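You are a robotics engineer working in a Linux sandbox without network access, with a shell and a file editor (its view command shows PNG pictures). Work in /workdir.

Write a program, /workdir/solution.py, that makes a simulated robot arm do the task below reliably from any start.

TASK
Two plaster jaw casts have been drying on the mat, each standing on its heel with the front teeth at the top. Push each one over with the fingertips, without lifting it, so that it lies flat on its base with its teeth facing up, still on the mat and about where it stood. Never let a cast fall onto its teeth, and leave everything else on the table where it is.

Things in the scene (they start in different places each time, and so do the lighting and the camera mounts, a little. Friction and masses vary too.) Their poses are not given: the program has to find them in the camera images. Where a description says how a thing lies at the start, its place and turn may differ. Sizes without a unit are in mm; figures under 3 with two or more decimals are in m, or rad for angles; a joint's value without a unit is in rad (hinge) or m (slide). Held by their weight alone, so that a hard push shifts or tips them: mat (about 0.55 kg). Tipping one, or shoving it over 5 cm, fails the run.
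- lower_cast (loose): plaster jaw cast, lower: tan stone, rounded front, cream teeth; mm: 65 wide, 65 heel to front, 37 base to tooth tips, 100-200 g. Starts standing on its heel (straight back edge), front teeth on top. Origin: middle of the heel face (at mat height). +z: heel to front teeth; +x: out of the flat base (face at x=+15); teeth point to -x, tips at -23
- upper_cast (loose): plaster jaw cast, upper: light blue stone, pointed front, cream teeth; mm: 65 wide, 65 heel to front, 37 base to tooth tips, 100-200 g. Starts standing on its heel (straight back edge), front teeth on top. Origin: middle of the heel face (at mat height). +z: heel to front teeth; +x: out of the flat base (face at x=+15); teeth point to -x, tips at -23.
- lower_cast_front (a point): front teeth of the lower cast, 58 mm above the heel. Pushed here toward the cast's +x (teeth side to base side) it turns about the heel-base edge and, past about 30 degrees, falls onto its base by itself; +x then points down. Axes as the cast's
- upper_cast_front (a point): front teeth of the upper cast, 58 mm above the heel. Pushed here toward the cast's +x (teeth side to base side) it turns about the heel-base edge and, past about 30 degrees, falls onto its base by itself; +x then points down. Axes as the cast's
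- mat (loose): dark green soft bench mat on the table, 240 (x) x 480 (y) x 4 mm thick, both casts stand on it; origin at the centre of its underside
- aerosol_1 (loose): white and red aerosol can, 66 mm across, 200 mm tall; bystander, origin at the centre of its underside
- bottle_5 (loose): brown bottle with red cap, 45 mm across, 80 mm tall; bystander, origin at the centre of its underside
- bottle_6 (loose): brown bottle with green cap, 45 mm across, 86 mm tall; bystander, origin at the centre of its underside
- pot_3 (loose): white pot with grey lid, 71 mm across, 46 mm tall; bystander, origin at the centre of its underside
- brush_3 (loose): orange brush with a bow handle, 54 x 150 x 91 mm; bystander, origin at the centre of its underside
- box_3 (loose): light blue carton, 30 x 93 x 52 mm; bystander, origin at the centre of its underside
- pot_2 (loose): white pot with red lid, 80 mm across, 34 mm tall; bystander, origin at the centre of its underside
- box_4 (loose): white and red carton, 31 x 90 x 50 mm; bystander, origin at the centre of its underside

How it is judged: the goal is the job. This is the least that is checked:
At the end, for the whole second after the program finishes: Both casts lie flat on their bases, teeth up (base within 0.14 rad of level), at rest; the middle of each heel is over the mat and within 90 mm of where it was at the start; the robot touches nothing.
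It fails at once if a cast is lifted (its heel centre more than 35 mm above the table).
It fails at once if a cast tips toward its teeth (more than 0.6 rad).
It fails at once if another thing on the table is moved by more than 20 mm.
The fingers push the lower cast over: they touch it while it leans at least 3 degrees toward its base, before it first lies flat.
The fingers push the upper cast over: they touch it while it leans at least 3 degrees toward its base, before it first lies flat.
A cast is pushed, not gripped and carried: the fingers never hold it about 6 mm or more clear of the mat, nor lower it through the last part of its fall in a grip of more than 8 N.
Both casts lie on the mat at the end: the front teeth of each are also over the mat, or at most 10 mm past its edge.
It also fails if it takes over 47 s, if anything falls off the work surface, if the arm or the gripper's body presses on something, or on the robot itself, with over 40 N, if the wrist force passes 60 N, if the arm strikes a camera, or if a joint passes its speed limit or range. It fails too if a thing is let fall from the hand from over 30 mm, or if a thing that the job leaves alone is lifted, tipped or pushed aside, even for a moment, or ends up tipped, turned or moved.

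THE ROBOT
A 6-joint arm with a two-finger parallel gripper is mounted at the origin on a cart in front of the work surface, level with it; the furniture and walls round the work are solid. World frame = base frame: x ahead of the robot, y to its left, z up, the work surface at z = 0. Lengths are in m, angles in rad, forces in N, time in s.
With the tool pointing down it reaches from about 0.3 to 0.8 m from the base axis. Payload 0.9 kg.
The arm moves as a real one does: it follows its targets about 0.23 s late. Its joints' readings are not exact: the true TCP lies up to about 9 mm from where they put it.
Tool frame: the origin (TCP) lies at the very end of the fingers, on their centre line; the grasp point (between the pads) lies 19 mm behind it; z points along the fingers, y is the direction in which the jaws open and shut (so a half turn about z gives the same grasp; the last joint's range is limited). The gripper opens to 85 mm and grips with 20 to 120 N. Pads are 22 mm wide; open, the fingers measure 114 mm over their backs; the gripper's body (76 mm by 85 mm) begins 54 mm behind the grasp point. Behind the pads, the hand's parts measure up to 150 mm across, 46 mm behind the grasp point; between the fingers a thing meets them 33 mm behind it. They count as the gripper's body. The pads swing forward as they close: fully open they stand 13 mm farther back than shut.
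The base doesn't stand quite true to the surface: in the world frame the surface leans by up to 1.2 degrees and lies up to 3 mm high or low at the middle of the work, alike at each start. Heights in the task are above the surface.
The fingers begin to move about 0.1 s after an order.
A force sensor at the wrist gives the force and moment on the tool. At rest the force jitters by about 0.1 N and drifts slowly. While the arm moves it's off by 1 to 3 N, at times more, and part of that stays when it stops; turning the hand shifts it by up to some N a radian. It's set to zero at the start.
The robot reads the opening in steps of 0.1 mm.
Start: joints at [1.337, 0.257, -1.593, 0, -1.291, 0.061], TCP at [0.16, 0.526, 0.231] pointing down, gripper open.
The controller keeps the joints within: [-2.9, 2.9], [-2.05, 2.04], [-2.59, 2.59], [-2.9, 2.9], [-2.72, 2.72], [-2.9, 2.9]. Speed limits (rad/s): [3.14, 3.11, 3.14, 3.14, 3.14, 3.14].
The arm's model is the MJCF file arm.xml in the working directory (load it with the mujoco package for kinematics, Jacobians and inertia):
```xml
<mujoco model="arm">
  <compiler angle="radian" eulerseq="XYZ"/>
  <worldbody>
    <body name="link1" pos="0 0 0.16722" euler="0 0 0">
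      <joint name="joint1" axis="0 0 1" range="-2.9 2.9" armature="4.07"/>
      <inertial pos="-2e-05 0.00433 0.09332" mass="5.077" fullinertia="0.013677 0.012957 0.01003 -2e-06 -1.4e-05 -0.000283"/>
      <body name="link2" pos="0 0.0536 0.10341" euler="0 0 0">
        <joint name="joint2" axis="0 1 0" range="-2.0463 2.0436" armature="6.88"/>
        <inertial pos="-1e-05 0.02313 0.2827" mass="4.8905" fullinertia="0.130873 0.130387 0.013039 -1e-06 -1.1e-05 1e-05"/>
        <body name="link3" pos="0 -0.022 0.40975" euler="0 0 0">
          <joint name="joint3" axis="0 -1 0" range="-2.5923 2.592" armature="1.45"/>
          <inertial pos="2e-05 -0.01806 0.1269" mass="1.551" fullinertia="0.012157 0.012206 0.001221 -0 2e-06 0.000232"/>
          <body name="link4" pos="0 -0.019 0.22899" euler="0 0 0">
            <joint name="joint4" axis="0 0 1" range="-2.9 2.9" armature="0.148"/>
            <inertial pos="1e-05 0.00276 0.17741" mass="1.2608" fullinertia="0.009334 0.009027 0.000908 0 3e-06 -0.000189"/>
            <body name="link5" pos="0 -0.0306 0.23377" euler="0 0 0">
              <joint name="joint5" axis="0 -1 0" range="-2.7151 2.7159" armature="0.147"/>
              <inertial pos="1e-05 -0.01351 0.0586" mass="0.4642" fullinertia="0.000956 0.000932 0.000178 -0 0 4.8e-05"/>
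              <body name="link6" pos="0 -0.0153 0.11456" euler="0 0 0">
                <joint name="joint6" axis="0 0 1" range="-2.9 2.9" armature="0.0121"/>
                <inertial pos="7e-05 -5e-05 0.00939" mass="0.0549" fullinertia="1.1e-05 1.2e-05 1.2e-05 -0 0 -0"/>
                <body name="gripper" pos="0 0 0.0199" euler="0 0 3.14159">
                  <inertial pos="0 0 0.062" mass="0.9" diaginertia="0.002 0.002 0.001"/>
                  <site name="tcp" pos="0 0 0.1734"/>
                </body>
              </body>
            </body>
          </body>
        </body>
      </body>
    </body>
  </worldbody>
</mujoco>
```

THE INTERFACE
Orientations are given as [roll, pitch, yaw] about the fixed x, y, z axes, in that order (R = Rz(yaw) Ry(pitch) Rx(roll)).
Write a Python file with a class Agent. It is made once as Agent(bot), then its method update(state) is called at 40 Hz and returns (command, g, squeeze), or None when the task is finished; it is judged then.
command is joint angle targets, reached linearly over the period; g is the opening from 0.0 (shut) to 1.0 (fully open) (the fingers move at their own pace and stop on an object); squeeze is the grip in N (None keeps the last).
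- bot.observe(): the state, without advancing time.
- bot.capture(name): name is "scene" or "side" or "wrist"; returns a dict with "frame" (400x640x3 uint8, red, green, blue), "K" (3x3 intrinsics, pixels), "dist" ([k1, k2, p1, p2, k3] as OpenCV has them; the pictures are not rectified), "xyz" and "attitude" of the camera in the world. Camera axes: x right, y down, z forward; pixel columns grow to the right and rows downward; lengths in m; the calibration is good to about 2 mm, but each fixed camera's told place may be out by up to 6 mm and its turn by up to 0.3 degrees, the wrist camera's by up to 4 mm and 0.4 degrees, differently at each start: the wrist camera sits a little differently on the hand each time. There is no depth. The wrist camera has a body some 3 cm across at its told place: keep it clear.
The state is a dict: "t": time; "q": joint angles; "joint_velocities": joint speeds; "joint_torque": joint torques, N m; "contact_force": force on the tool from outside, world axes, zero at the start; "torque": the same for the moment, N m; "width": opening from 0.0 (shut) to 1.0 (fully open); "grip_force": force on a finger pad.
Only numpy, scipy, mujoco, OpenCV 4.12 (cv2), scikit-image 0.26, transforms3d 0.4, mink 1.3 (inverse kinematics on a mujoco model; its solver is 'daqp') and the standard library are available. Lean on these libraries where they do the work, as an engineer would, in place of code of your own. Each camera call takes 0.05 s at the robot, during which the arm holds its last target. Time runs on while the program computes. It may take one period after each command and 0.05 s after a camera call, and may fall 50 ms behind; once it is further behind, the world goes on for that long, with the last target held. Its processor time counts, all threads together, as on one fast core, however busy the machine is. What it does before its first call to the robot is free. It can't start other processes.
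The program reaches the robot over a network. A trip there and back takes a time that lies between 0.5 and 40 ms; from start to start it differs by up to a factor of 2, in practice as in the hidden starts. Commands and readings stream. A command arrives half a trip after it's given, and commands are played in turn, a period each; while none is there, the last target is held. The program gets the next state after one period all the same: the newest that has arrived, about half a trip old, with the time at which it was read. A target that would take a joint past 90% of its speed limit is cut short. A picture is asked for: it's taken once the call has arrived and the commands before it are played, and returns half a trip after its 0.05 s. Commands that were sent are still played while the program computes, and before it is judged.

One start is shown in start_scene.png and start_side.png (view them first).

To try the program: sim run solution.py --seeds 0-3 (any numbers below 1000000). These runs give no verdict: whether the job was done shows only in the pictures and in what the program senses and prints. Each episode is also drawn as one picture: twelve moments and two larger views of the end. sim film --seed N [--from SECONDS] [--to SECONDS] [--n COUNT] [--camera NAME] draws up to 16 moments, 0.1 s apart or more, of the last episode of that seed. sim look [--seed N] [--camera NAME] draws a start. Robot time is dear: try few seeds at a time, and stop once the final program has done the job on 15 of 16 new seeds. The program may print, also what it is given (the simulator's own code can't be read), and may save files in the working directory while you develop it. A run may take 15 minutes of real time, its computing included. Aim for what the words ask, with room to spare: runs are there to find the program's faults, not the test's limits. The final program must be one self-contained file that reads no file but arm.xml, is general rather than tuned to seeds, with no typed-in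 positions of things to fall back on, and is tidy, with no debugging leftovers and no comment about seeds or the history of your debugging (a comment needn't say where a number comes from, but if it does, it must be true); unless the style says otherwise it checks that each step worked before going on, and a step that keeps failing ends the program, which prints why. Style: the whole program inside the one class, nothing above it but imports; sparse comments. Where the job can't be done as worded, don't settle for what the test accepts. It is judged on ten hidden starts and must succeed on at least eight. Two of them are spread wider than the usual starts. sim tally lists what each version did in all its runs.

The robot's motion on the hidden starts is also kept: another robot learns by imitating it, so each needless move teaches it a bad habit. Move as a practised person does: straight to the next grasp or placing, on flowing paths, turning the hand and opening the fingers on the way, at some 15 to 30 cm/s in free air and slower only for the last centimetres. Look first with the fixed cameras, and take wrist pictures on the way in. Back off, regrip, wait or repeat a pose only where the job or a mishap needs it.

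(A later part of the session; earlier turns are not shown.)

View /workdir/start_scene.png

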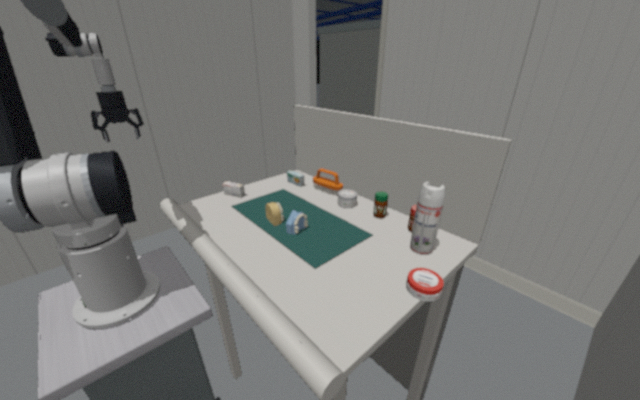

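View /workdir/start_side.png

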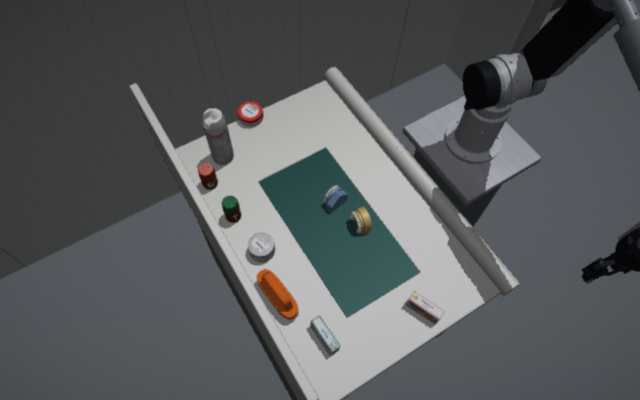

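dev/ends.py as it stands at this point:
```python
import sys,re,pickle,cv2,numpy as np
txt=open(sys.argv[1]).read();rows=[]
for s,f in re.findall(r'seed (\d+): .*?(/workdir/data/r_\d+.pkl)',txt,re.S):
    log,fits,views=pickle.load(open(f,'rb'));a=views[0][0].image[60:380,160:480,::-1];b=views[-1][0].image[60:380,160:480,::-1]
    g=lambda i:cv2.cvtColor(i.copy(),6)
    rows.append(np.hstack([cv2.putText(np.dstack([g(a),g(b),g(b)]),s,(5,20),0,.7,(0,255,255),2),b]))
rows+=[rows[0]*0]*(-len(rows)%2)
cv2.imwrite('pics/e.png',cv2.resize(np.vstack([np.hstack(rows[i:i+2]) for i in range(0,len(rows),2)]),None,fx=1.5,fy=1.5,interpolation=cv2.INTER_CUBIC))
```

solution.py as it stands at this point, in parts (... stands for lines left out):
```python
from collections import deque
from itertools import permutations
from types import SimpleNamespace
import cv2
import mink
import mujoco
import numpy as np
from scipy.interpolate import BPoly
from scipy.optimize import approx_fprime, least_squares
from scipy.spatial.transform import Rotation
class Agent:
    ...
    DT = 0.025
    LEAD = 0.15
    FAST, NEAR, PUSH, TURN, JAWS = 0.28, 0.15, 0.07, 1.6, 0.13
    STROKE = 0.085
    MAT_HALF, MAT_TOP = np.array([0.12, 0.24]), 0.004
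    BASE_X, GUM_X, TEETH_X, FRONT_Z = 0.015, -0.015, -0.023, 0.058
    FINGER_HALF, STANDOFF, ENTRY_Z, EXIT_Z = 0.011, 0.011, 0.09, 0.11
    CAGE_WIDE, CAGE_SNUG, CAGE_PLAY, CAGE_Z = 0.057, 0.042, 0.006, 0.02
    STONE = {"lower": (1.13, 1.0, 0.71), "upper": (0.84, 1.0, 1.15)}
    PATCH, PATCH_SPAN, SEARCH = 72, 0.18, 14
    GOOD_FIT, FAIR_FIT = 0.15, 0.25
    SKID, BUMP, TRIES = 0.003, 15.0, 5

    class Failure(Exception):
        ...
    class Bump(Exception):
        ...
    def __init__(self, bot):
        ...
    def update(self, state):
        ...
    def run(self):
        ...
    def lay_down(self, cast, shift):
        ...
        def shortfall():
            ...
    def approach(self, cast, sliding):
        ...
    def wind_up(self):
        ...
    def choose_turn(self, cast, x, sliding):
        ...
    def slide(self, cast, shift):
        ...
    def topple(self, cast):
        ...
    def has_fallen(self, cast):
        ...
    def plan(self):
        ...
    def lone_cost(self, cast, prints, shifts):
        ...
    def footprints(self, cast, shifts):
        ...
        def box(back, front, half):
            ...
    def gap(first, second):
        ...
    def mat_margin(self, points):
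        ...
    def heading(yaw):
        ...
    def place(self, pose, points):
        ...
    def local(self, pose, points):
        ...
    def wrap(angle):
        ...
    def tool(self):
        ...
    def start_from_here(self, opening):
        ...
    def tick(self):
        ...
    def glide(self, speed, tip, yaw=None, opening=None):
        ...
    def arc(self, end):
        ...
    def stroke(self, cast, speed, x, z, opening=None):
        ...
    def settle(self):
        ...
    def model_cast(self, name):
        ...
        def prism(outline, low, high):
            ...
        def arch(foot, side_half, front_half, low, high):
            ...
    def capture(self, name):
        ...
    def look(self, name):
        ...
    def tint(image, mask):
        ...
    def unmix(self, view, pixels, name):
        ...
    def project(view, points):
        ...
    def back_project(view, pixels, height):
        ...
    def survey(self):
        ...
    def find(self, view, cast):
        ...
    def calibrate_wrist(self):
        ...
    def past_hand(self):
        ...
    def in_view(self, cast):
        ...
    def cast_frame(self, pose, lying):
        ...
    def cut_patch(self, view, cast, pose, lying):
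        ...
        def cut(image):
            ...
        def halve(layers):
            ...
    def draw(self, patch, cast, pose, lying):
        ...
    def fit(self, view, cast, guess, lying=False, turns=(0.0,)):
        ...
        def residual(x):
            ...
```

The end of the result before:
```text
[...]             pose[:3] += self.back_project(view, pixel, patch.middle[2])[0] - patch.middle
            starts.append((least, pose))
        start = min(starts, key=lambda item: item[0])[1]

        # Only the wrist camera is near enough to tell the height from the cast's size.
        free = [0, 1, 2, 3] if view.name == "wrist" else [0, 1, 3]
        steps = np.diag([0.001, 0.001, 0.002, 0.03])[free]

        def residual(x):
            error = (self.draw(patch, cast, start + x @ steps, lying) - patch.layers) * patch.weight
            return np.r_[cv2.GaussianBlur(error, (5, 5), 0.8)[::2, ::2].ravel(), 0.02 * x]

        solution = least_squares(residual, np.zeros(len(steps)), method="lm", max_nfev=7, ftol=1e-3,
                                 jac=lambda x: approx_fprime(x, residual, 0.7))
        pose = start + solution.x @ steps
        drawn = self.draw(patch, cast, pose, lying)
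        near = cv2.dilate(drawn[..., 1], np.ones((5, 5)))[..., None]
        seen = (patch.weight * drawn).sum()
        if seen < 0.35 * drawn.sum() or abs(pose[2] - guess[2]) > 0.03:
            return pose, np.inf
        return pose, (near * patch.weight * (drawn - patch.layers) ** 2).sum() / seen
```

```bash
cd /workdir; sed -i 's/0.057, 0.042, 0.006, 0.02$/0.057, 0.042, 0.006, 0.023/' solution.py; grep -n "CAGE_Z =" solution.py; sim run solution.py --seeds 5000-5007 | tee dev/f1.txt
cat > dev/final.py <<'E'
import sys,re,cv2,numpy as np
o=[]
for s,f in re.findall(r'seed (\d+) drawn, picture: (\S+)',open(sys.argv[1]).read()):
    im=cv2.imread(f);g=lambda i:cv2.cvtColor(i.copy(),6);a,b=im[0:225,0:300],im[450:675,900:1200]
    d=cv2.resize(np.dstack([g(a),g(b),g(b)])[70:190,90:250],(400,300),interpolation=cv2.INTER_CUBIC)
    o.append(cv2.putText(np.hstack([d,cv2.resize(im[675:,:600],(400,300),interpolation=cv2.INTER_AREA)[:,50:350],im[770:1070,740:1040]]),s,(5,20),0,.7,(0,255,255),2))
cv2.imwrite('pics/e.png',np.vstack([np.hstack(o[i:i+2]) for i in range(0,len(o),2)]))
E
python dev/final.py dev/f1.txt
```

View /workdir/pics/e.png

```text
28:    CAGE_WIDE, CAGE_SNUG, CAGE_PLAY, CAGE_Z = 0.057, 0.042, 0.006, 0.023
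seed 5000: ran (10.45 s)
  peaks (forces smoothed over 0.04 s; joint_speed as a share of its limit): {'wrist_N': 1.12, 'joint_speed': 0.55}
  printed:
    Both casts lie on their bases on the mat.
seed 5001: ran (10.09 s, 0.05 s of it while the program computed)
  peaks (forces smoothed over 0.04 s; joint_speed as a share of its limit): {'wrist_N': 1.11, 'joint_speed': 0.47}
  printed:
    Both casts lie on their bases on the mat.
seed 5002: ran (9.36 s)
  peaks (forces smoothed over 0.04 s; joint_speed as a share of its limit): {'wrist_N': 1.1, 'joint_speed': 0.41}
  printed:
    Both casts lie on their bases on the mat.
seed 5003: ran (11.72 s, 0.05 s of it while the program computed)
  peaks (forces smoothed over 0.04 s; joint_speed as a share of its limit): {'wrist_N': 2.55, 'joint_speed': 0.25}
  printed:
    Both casts lie on their bases on the mat.
seed 5004: ran (11.69 s)
  peaks (forces smoothed over 0.04 s; joint_speed as a share of its limit): {'wrist_N': 2.21, 'joint_speed': 0.37}
  printed:
    Both casts lie on their bases on the mat.
seed 5005: ran (11.46 s)
  peaks (forces smoothed over 0.04 s; joint_speed as a share of its limit): {'wrist_N': 1.19, 'joint_speed': 0.31}
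  printed:
    Both casts lie on their bases on the mat.
seed 5006: ran (8.95 s)
  peaks (forces smoothed over 0.04 s; joint_speed as a share of its limit): {'wrist_N': 1.24, 'joint_speed': 0.31}
  printed:
    Both casts lie on their bases on the mat.
seed 5007: ran (11.7 s)
  peaks (forces smoothed over 0.04 s; joint_speed as a share of its limit): {'wrist_N': 1.46, 'joint_speed': 0.3}
  printed:
    Both casts lie on their bases on the mat.
seed 5000 drawn, picture: /workdir/pics/film_27_5000.png
seed 5001 drawn, picture: /workdir/pics/film_27_5001.png
seed 5002 drawn, picture: /workdir/pics/film_27_5002.png
seed 5003 drawn, picture: /workdir/pics/film_27_5003.png
seed 5004 drawn, picture: /workdir/pics/film_27_5004.png
seed 5005 drawn, picture: /workdir/pics/film_27_5005.png
seed 5006 drawn, picture: /workdir/pics/film_27_5006.png
seed 5007 drawn, picture: /workdir/pics/film_27_5007.png
8 run
```

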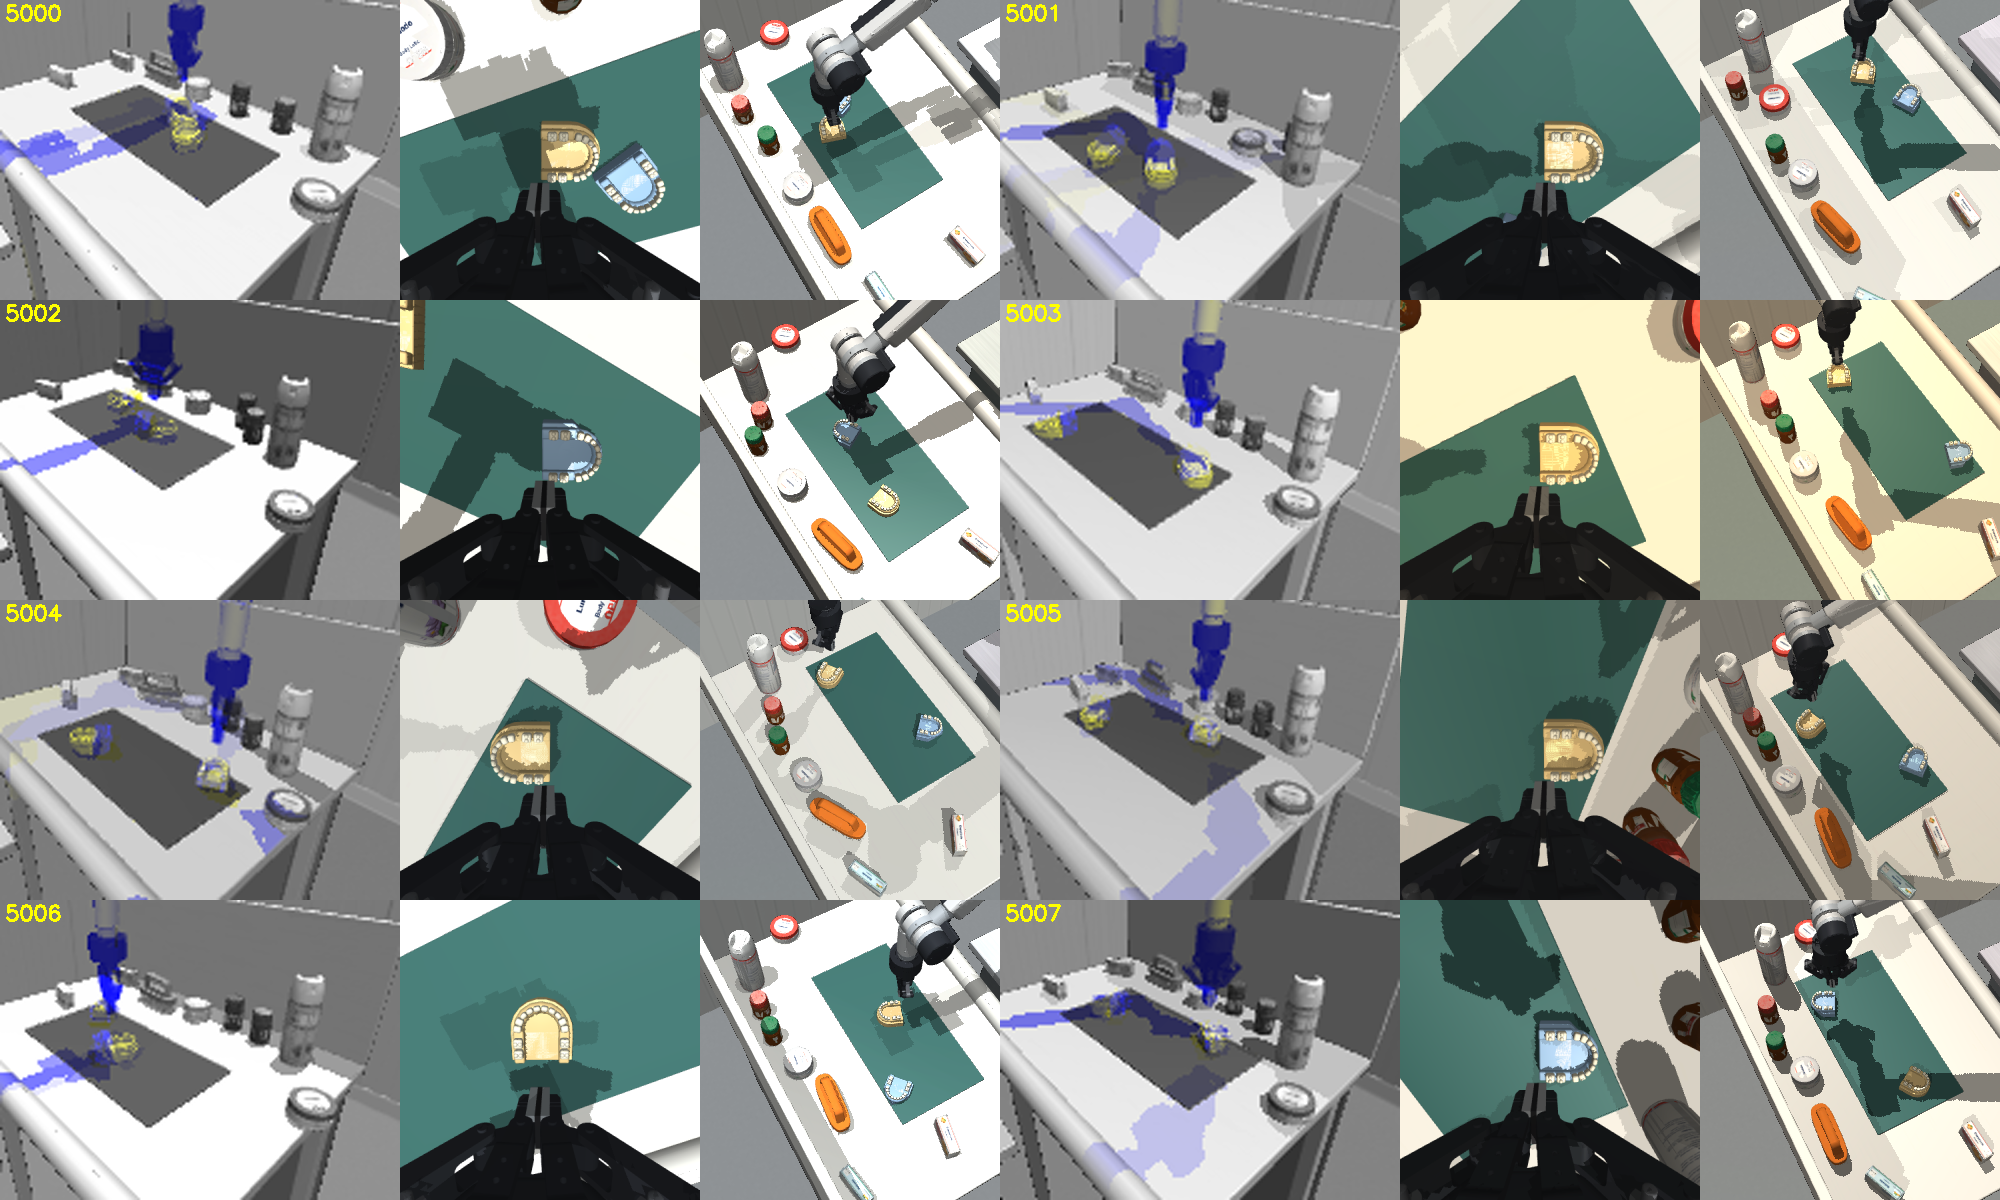

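```bash
cd /workdir; sim run solution.py --seeds 5008-5015 | tee dev/f2.txt | grep -v drawn; python dev/final.py dev/f2.txt; sim tally
```

View /workdir/pics/e.png

```text
seed 5008: ran (9.29 s)
  peaks (forces smoothed over 0.04 s; joint_speed as a share of its limit): {'wrist_N': 1.18, 'joint_speed': 0.41}
  printed:
    Both casts lie on their bases on the mat.
seed 5009: ran (10.97 s)
  peaks (forces smoothed over 0.04 s; joint_speed as a share of its limit): {'wrist_N': 2.77, 'joint_speed': 0.25}
  printed:
    Both casts lie on their bases on the mat.
seed 5010: ran (9.26 s)
  peaks (forces smoothed over 0.04 s; joint_speed as a share of its limit): {'wrist_N': 1.54, 'joint_speed': 0.22}
  printed:
    Both casts lie on their bases on the mat.
seed 5011: ran (11.55 s)
  peaks (forces smoothed over 0.04 s; joint_speed as a share of its limit): {'wrist_N': 2.13, 'joint_speed': 0.22}
  printed:
    Both casts lie on their bases on the mat.
seed 5012: ran (11.77 s)
  peaks (forces smoothed over 0.04 s; joint_speed as a share of its limit): {'wrist_N': 1.72, 'joint_speed': 0.33}
  printed:
    Both casts lie on their bases on the mat.
seed 5013: ran (8.47 s)
  peaks (forces smoothed over 0.04 s; joint_speed as a share of its limit): {'wrist_N': 1.17, 'joint_speed': 0.21}
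  printed:
    Both casts lie on their bases on the mat.
seed 5014: ran (9.23 s)
  peaks (forces smoothed over 0.04 s; joint_speed as a share of its limit): {'wrist_N': 1.15, 'joint_speed': 0.3}
  printed:
    Both casts lie on their bases on the mat.
seed 5015: ran (9.31 s)
  peaks (forces smoothed over 0.04 s; joint_speed as a share of its limit): {'wrist_N': 1.15, 'joint_speed': 0.22}
  printed:
    Both casts lie on their bases on the mat.
8 run
version 1, dev/grab.py: 4 runs, on seeds 0-3; peak wrist force 0 N, highest fall 0 mm, largest shift of a thing to be left alone 0 mm
version 2, dev/survey.py: 1 runs, on seeds 0; peak wrist force 1 N, highest fall 0 mm, largest shift of a thing to be left alone 0 mm
version 3, dev/logged.py: 2 runs, on seeds 0-1; peak wrist force 3 N, highest fall 1 mm, largest shift of a thing to be left alone 0 mm
version 4, dev/logged.py: 3 runs, on seeds 2,31,41; peak wrist force 3 N, highest fall 1 mm, largest shift of a thing to be left alone 0 mm
version 5, dev/logged.py: 8 runs, on seeds 5-6,8,25,27,31,61,98; peak wrist force 2 N, highest fall 1 mm, largest shift of a thing to be left alone 0 mm
version 6, dev/faulty.py: 1 runs, on seeds 3; peak wrist force 2 N, highest fall 0 mm, largest shift of a thing to be left alone 0 mm
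version 7, solution.py as it stands: 16 runs, on seeds 5000-5015; peak wrist force 3 N, highest fall 1 mm, largest shift of a thing to be left alone 0 mm
```

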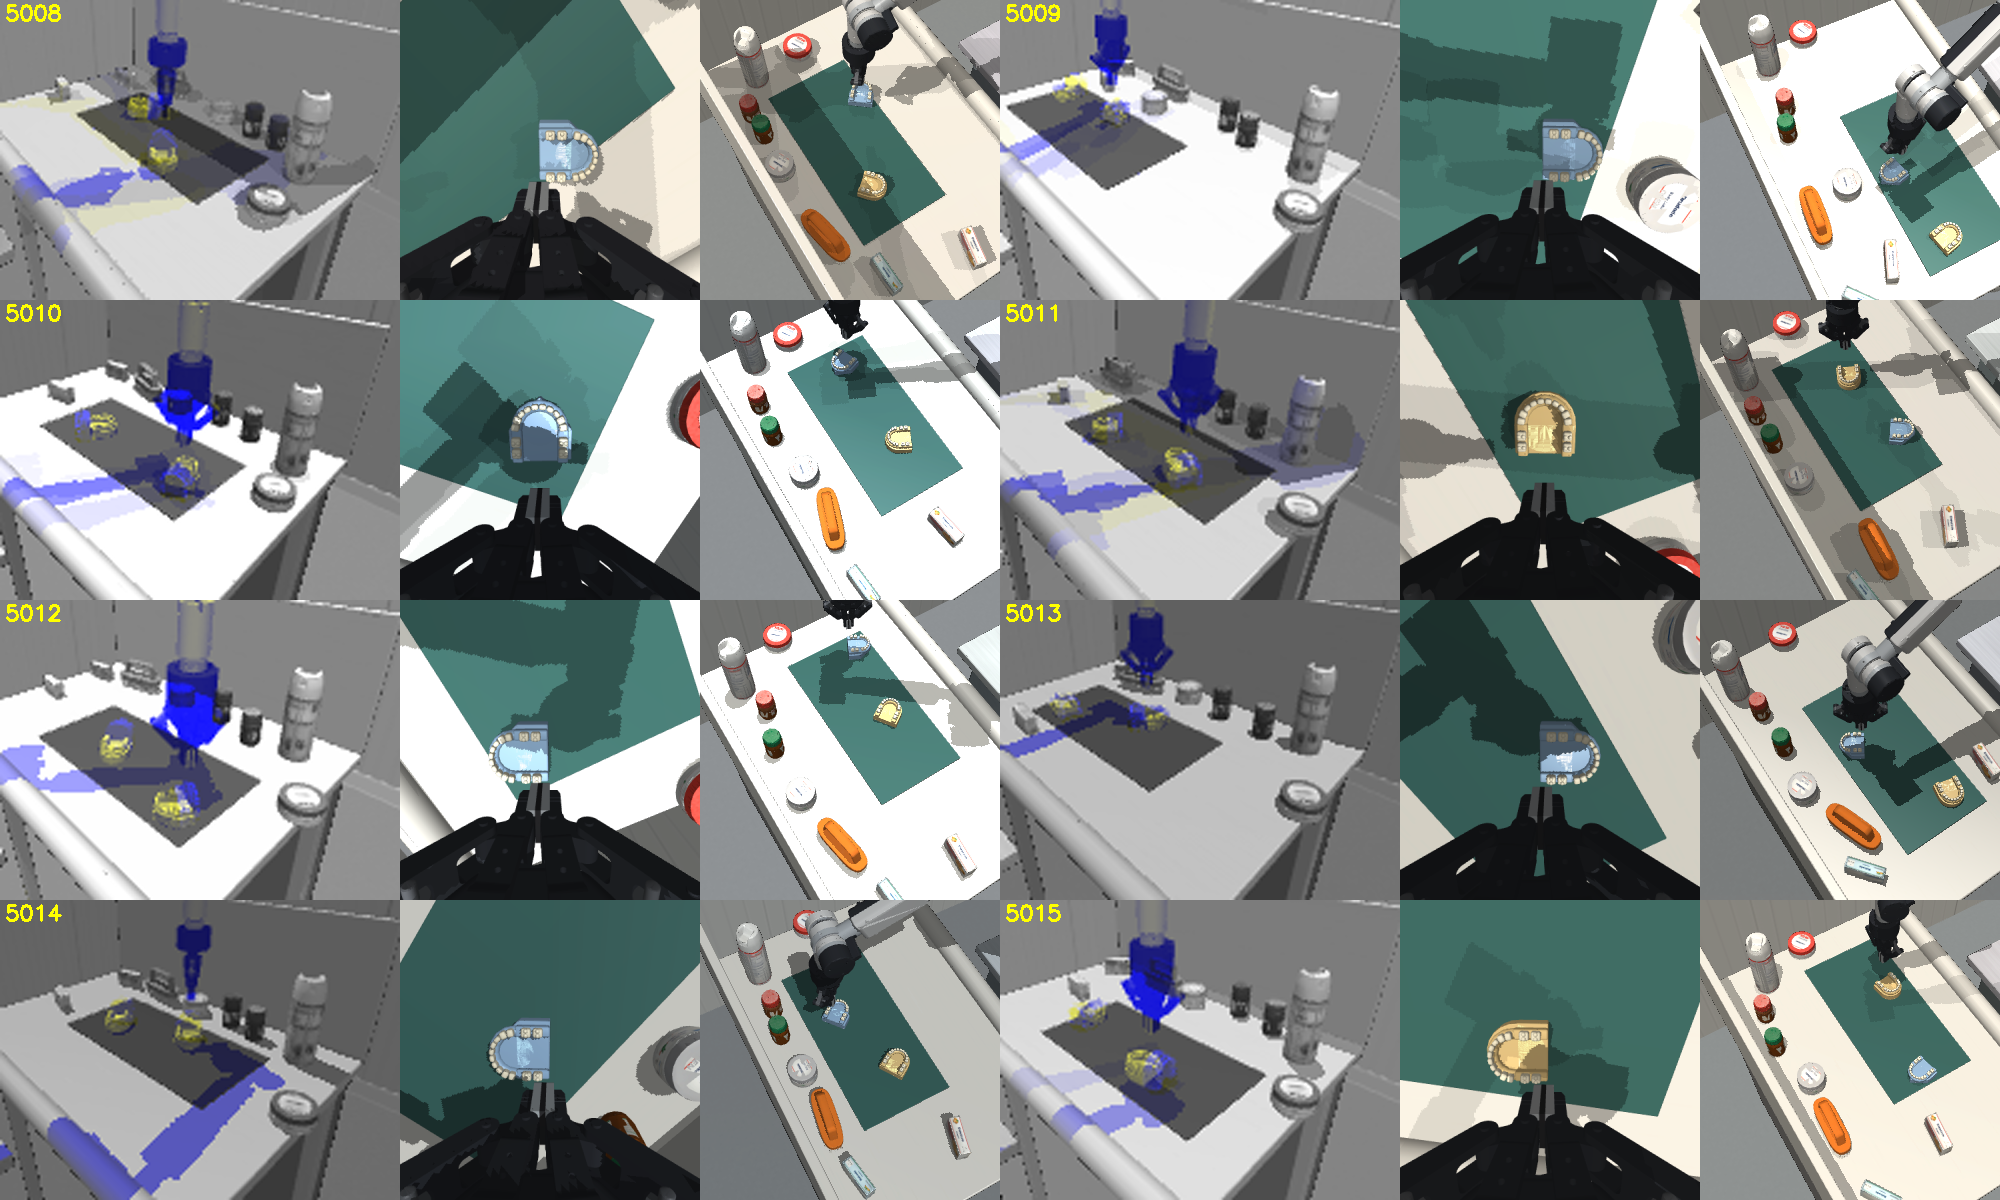

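View /workdir/pics/film_35_5008.png

```bash
cd /workdir; grep drawn dev/f2.txt | head -1; for s in 5008 5012; do f=$(sim look --seed $s --camera side | awk '{print $2}'); mv $f looks/side_$s.png; done; python - <<'E' 2>/dev/null
import sys,pickle,glob,cv2,numpy as np
from solution import Agent
np.set_printoptions(precision=1,suppress=True,linewidth=160)
d=pickle.load(open(sorted(glob.glob('data/g_*'))[0],'rb'))
class Bot:
    def capture(s,n):
        c=dict(d[n]); c['frame']=cv2.imread(f'looks/{n}_{s.s}.png')[...,::-1].copy(); return c
b=Bot()
for s in (5008,5012):
    b.s=s;a=Agent(b);a.state=d['state'];a.start_from_here(.085);a.survey();print(s,[(c.name,x) for c,x in a.plan()],a.mat*[1e3,1e3,1,57.3])
    sh=np.r_[0,np.linspace(-.015,-.075,13)]
    for c in a.casts:
        p=a.footprints(c,sh);print(c.name,c.pose*[1e3,1e3,1,57.3]);print(' front',a.mat_margin(a.place(c.pose,np.outer(sh+.073,[1,0,0])))*1e3);print(' outline',a.mat_margin(p.lying).min(1)*1e3);print(' stand',a.mat_margin(p.standing).min(1)*1e3);print(' cost',a.lone_cost(c,p,sh))
E
```

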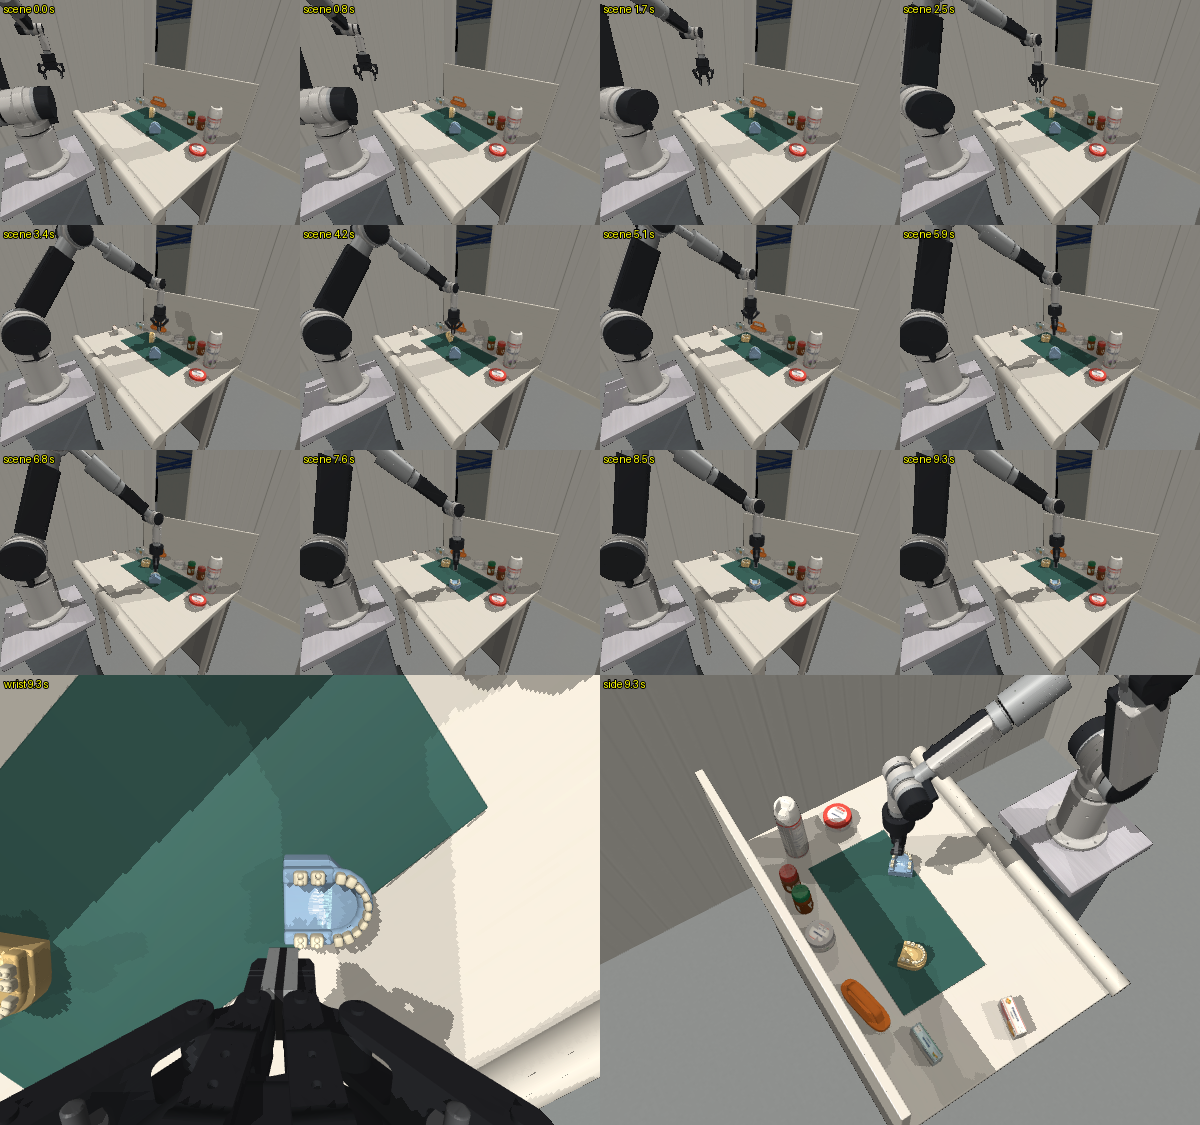

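```text
seed 5008 drawn, picture: /workdir/pics/film_35_5008.png
5008 [('lower', np.float64(0.0)), ('upper', np.float64(0.0))] [604.5 -33.6   0.    0.2]
lower [654.7  61.4   0.  130. ]
 front [ 89.1 100.6 103.4 100.2  97.   93.8  90.6  87.4  84.2  81.   77.8  74.6  71.4  68.2]
 outline [54.2 44.5 41.3 38.1 34.9 31.7 28.5 25.3 22.1 18.9 15.7 12.5  9.3  6.1]
 stand [ 29.8  20.2  17.   13.8  10.6   7.4   4.2   1.   -2.2  -5.4  -8.6 -11.8 -15.  -18.2]
 cost [0.  1.1 1.1 1.1 1.1 1.2 1.2 1.2 1.9 2.9 3.9 4.9 6.6 8.5]
upper [ 537.4 -107.6    0.  -129.4]
 front [ 6.  15.6 18.8 22.  25.2 28.4 31.6 34.8 37.9 41.1 44.3 47.5 50.7 53.9]
 outline [-5.3  4.3  7.5 10.7 13.9 17.1 20.3 23.5 26.6 29.8 33.  36.2 39.4 42.6]
 stand [18.  27.6 30.8 34.  37.2 40.4 43.5 46.7 49.9 53.1 56.3 59.5 62.7 65.9]
 cost [0.  1.2 1.1 1.1 1.1 1.2 1.2 1.2 1.2 1.3 1.3 1.3 1.4 1.4]
5012 [('lower', np.float64(0.0)), ('upper', np.float64(-0.03))] [512.8 -95.2   0.  180. ]
lower [ 513.3  -33.7    0.  -145.8]
 front [ 60.2  72.6  76.7  80.9  85.   89.1  93.3  97.4 101.5 105.7 109.8 113.9 118.1 117.8]
 outline [46.1 58.5 62.7 66.8 71.  75.1 79.2 76.4 72.2 68.1 64.  59.8 55.7 51.6]
 stand [82.2 69.8 65.6 61.5 57.4 53.2 49.1 44.9 40.8 36.7 32.5 28.4 24.3 20.1]
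 cost [0.  1.1 1.1 1.1 1.1 1.2 1.2 1.2 1.2 1.3 1.3 1.3 1.4 1.4]
upper [ 449.2 -287.9    0.   151.7]
 front [-7.8  5.4  9.8 14.2 18.6 23.  27.4 31.8 36.2 40.6 45.  49.4 48.7 46.3]
 outline [-16.7  -3.4   1.    5.4   9.8   9.2   6.8   4.4   2.1  -0.3  -2.7  -5.   -7.4  -9.8]
 stand [  7.7   0.6  -1.7  -4.1  -6.5  -8.8 -11.2 -13.6 -15.9 -18.3 -20.7 -23.  -25.4 -27.8]
 cost [ 5.1  5.5  3.7  3.1  3.1  3.8  4.6  5.3  6.   6.9  8.3 10.5 12.6 14.8]
```

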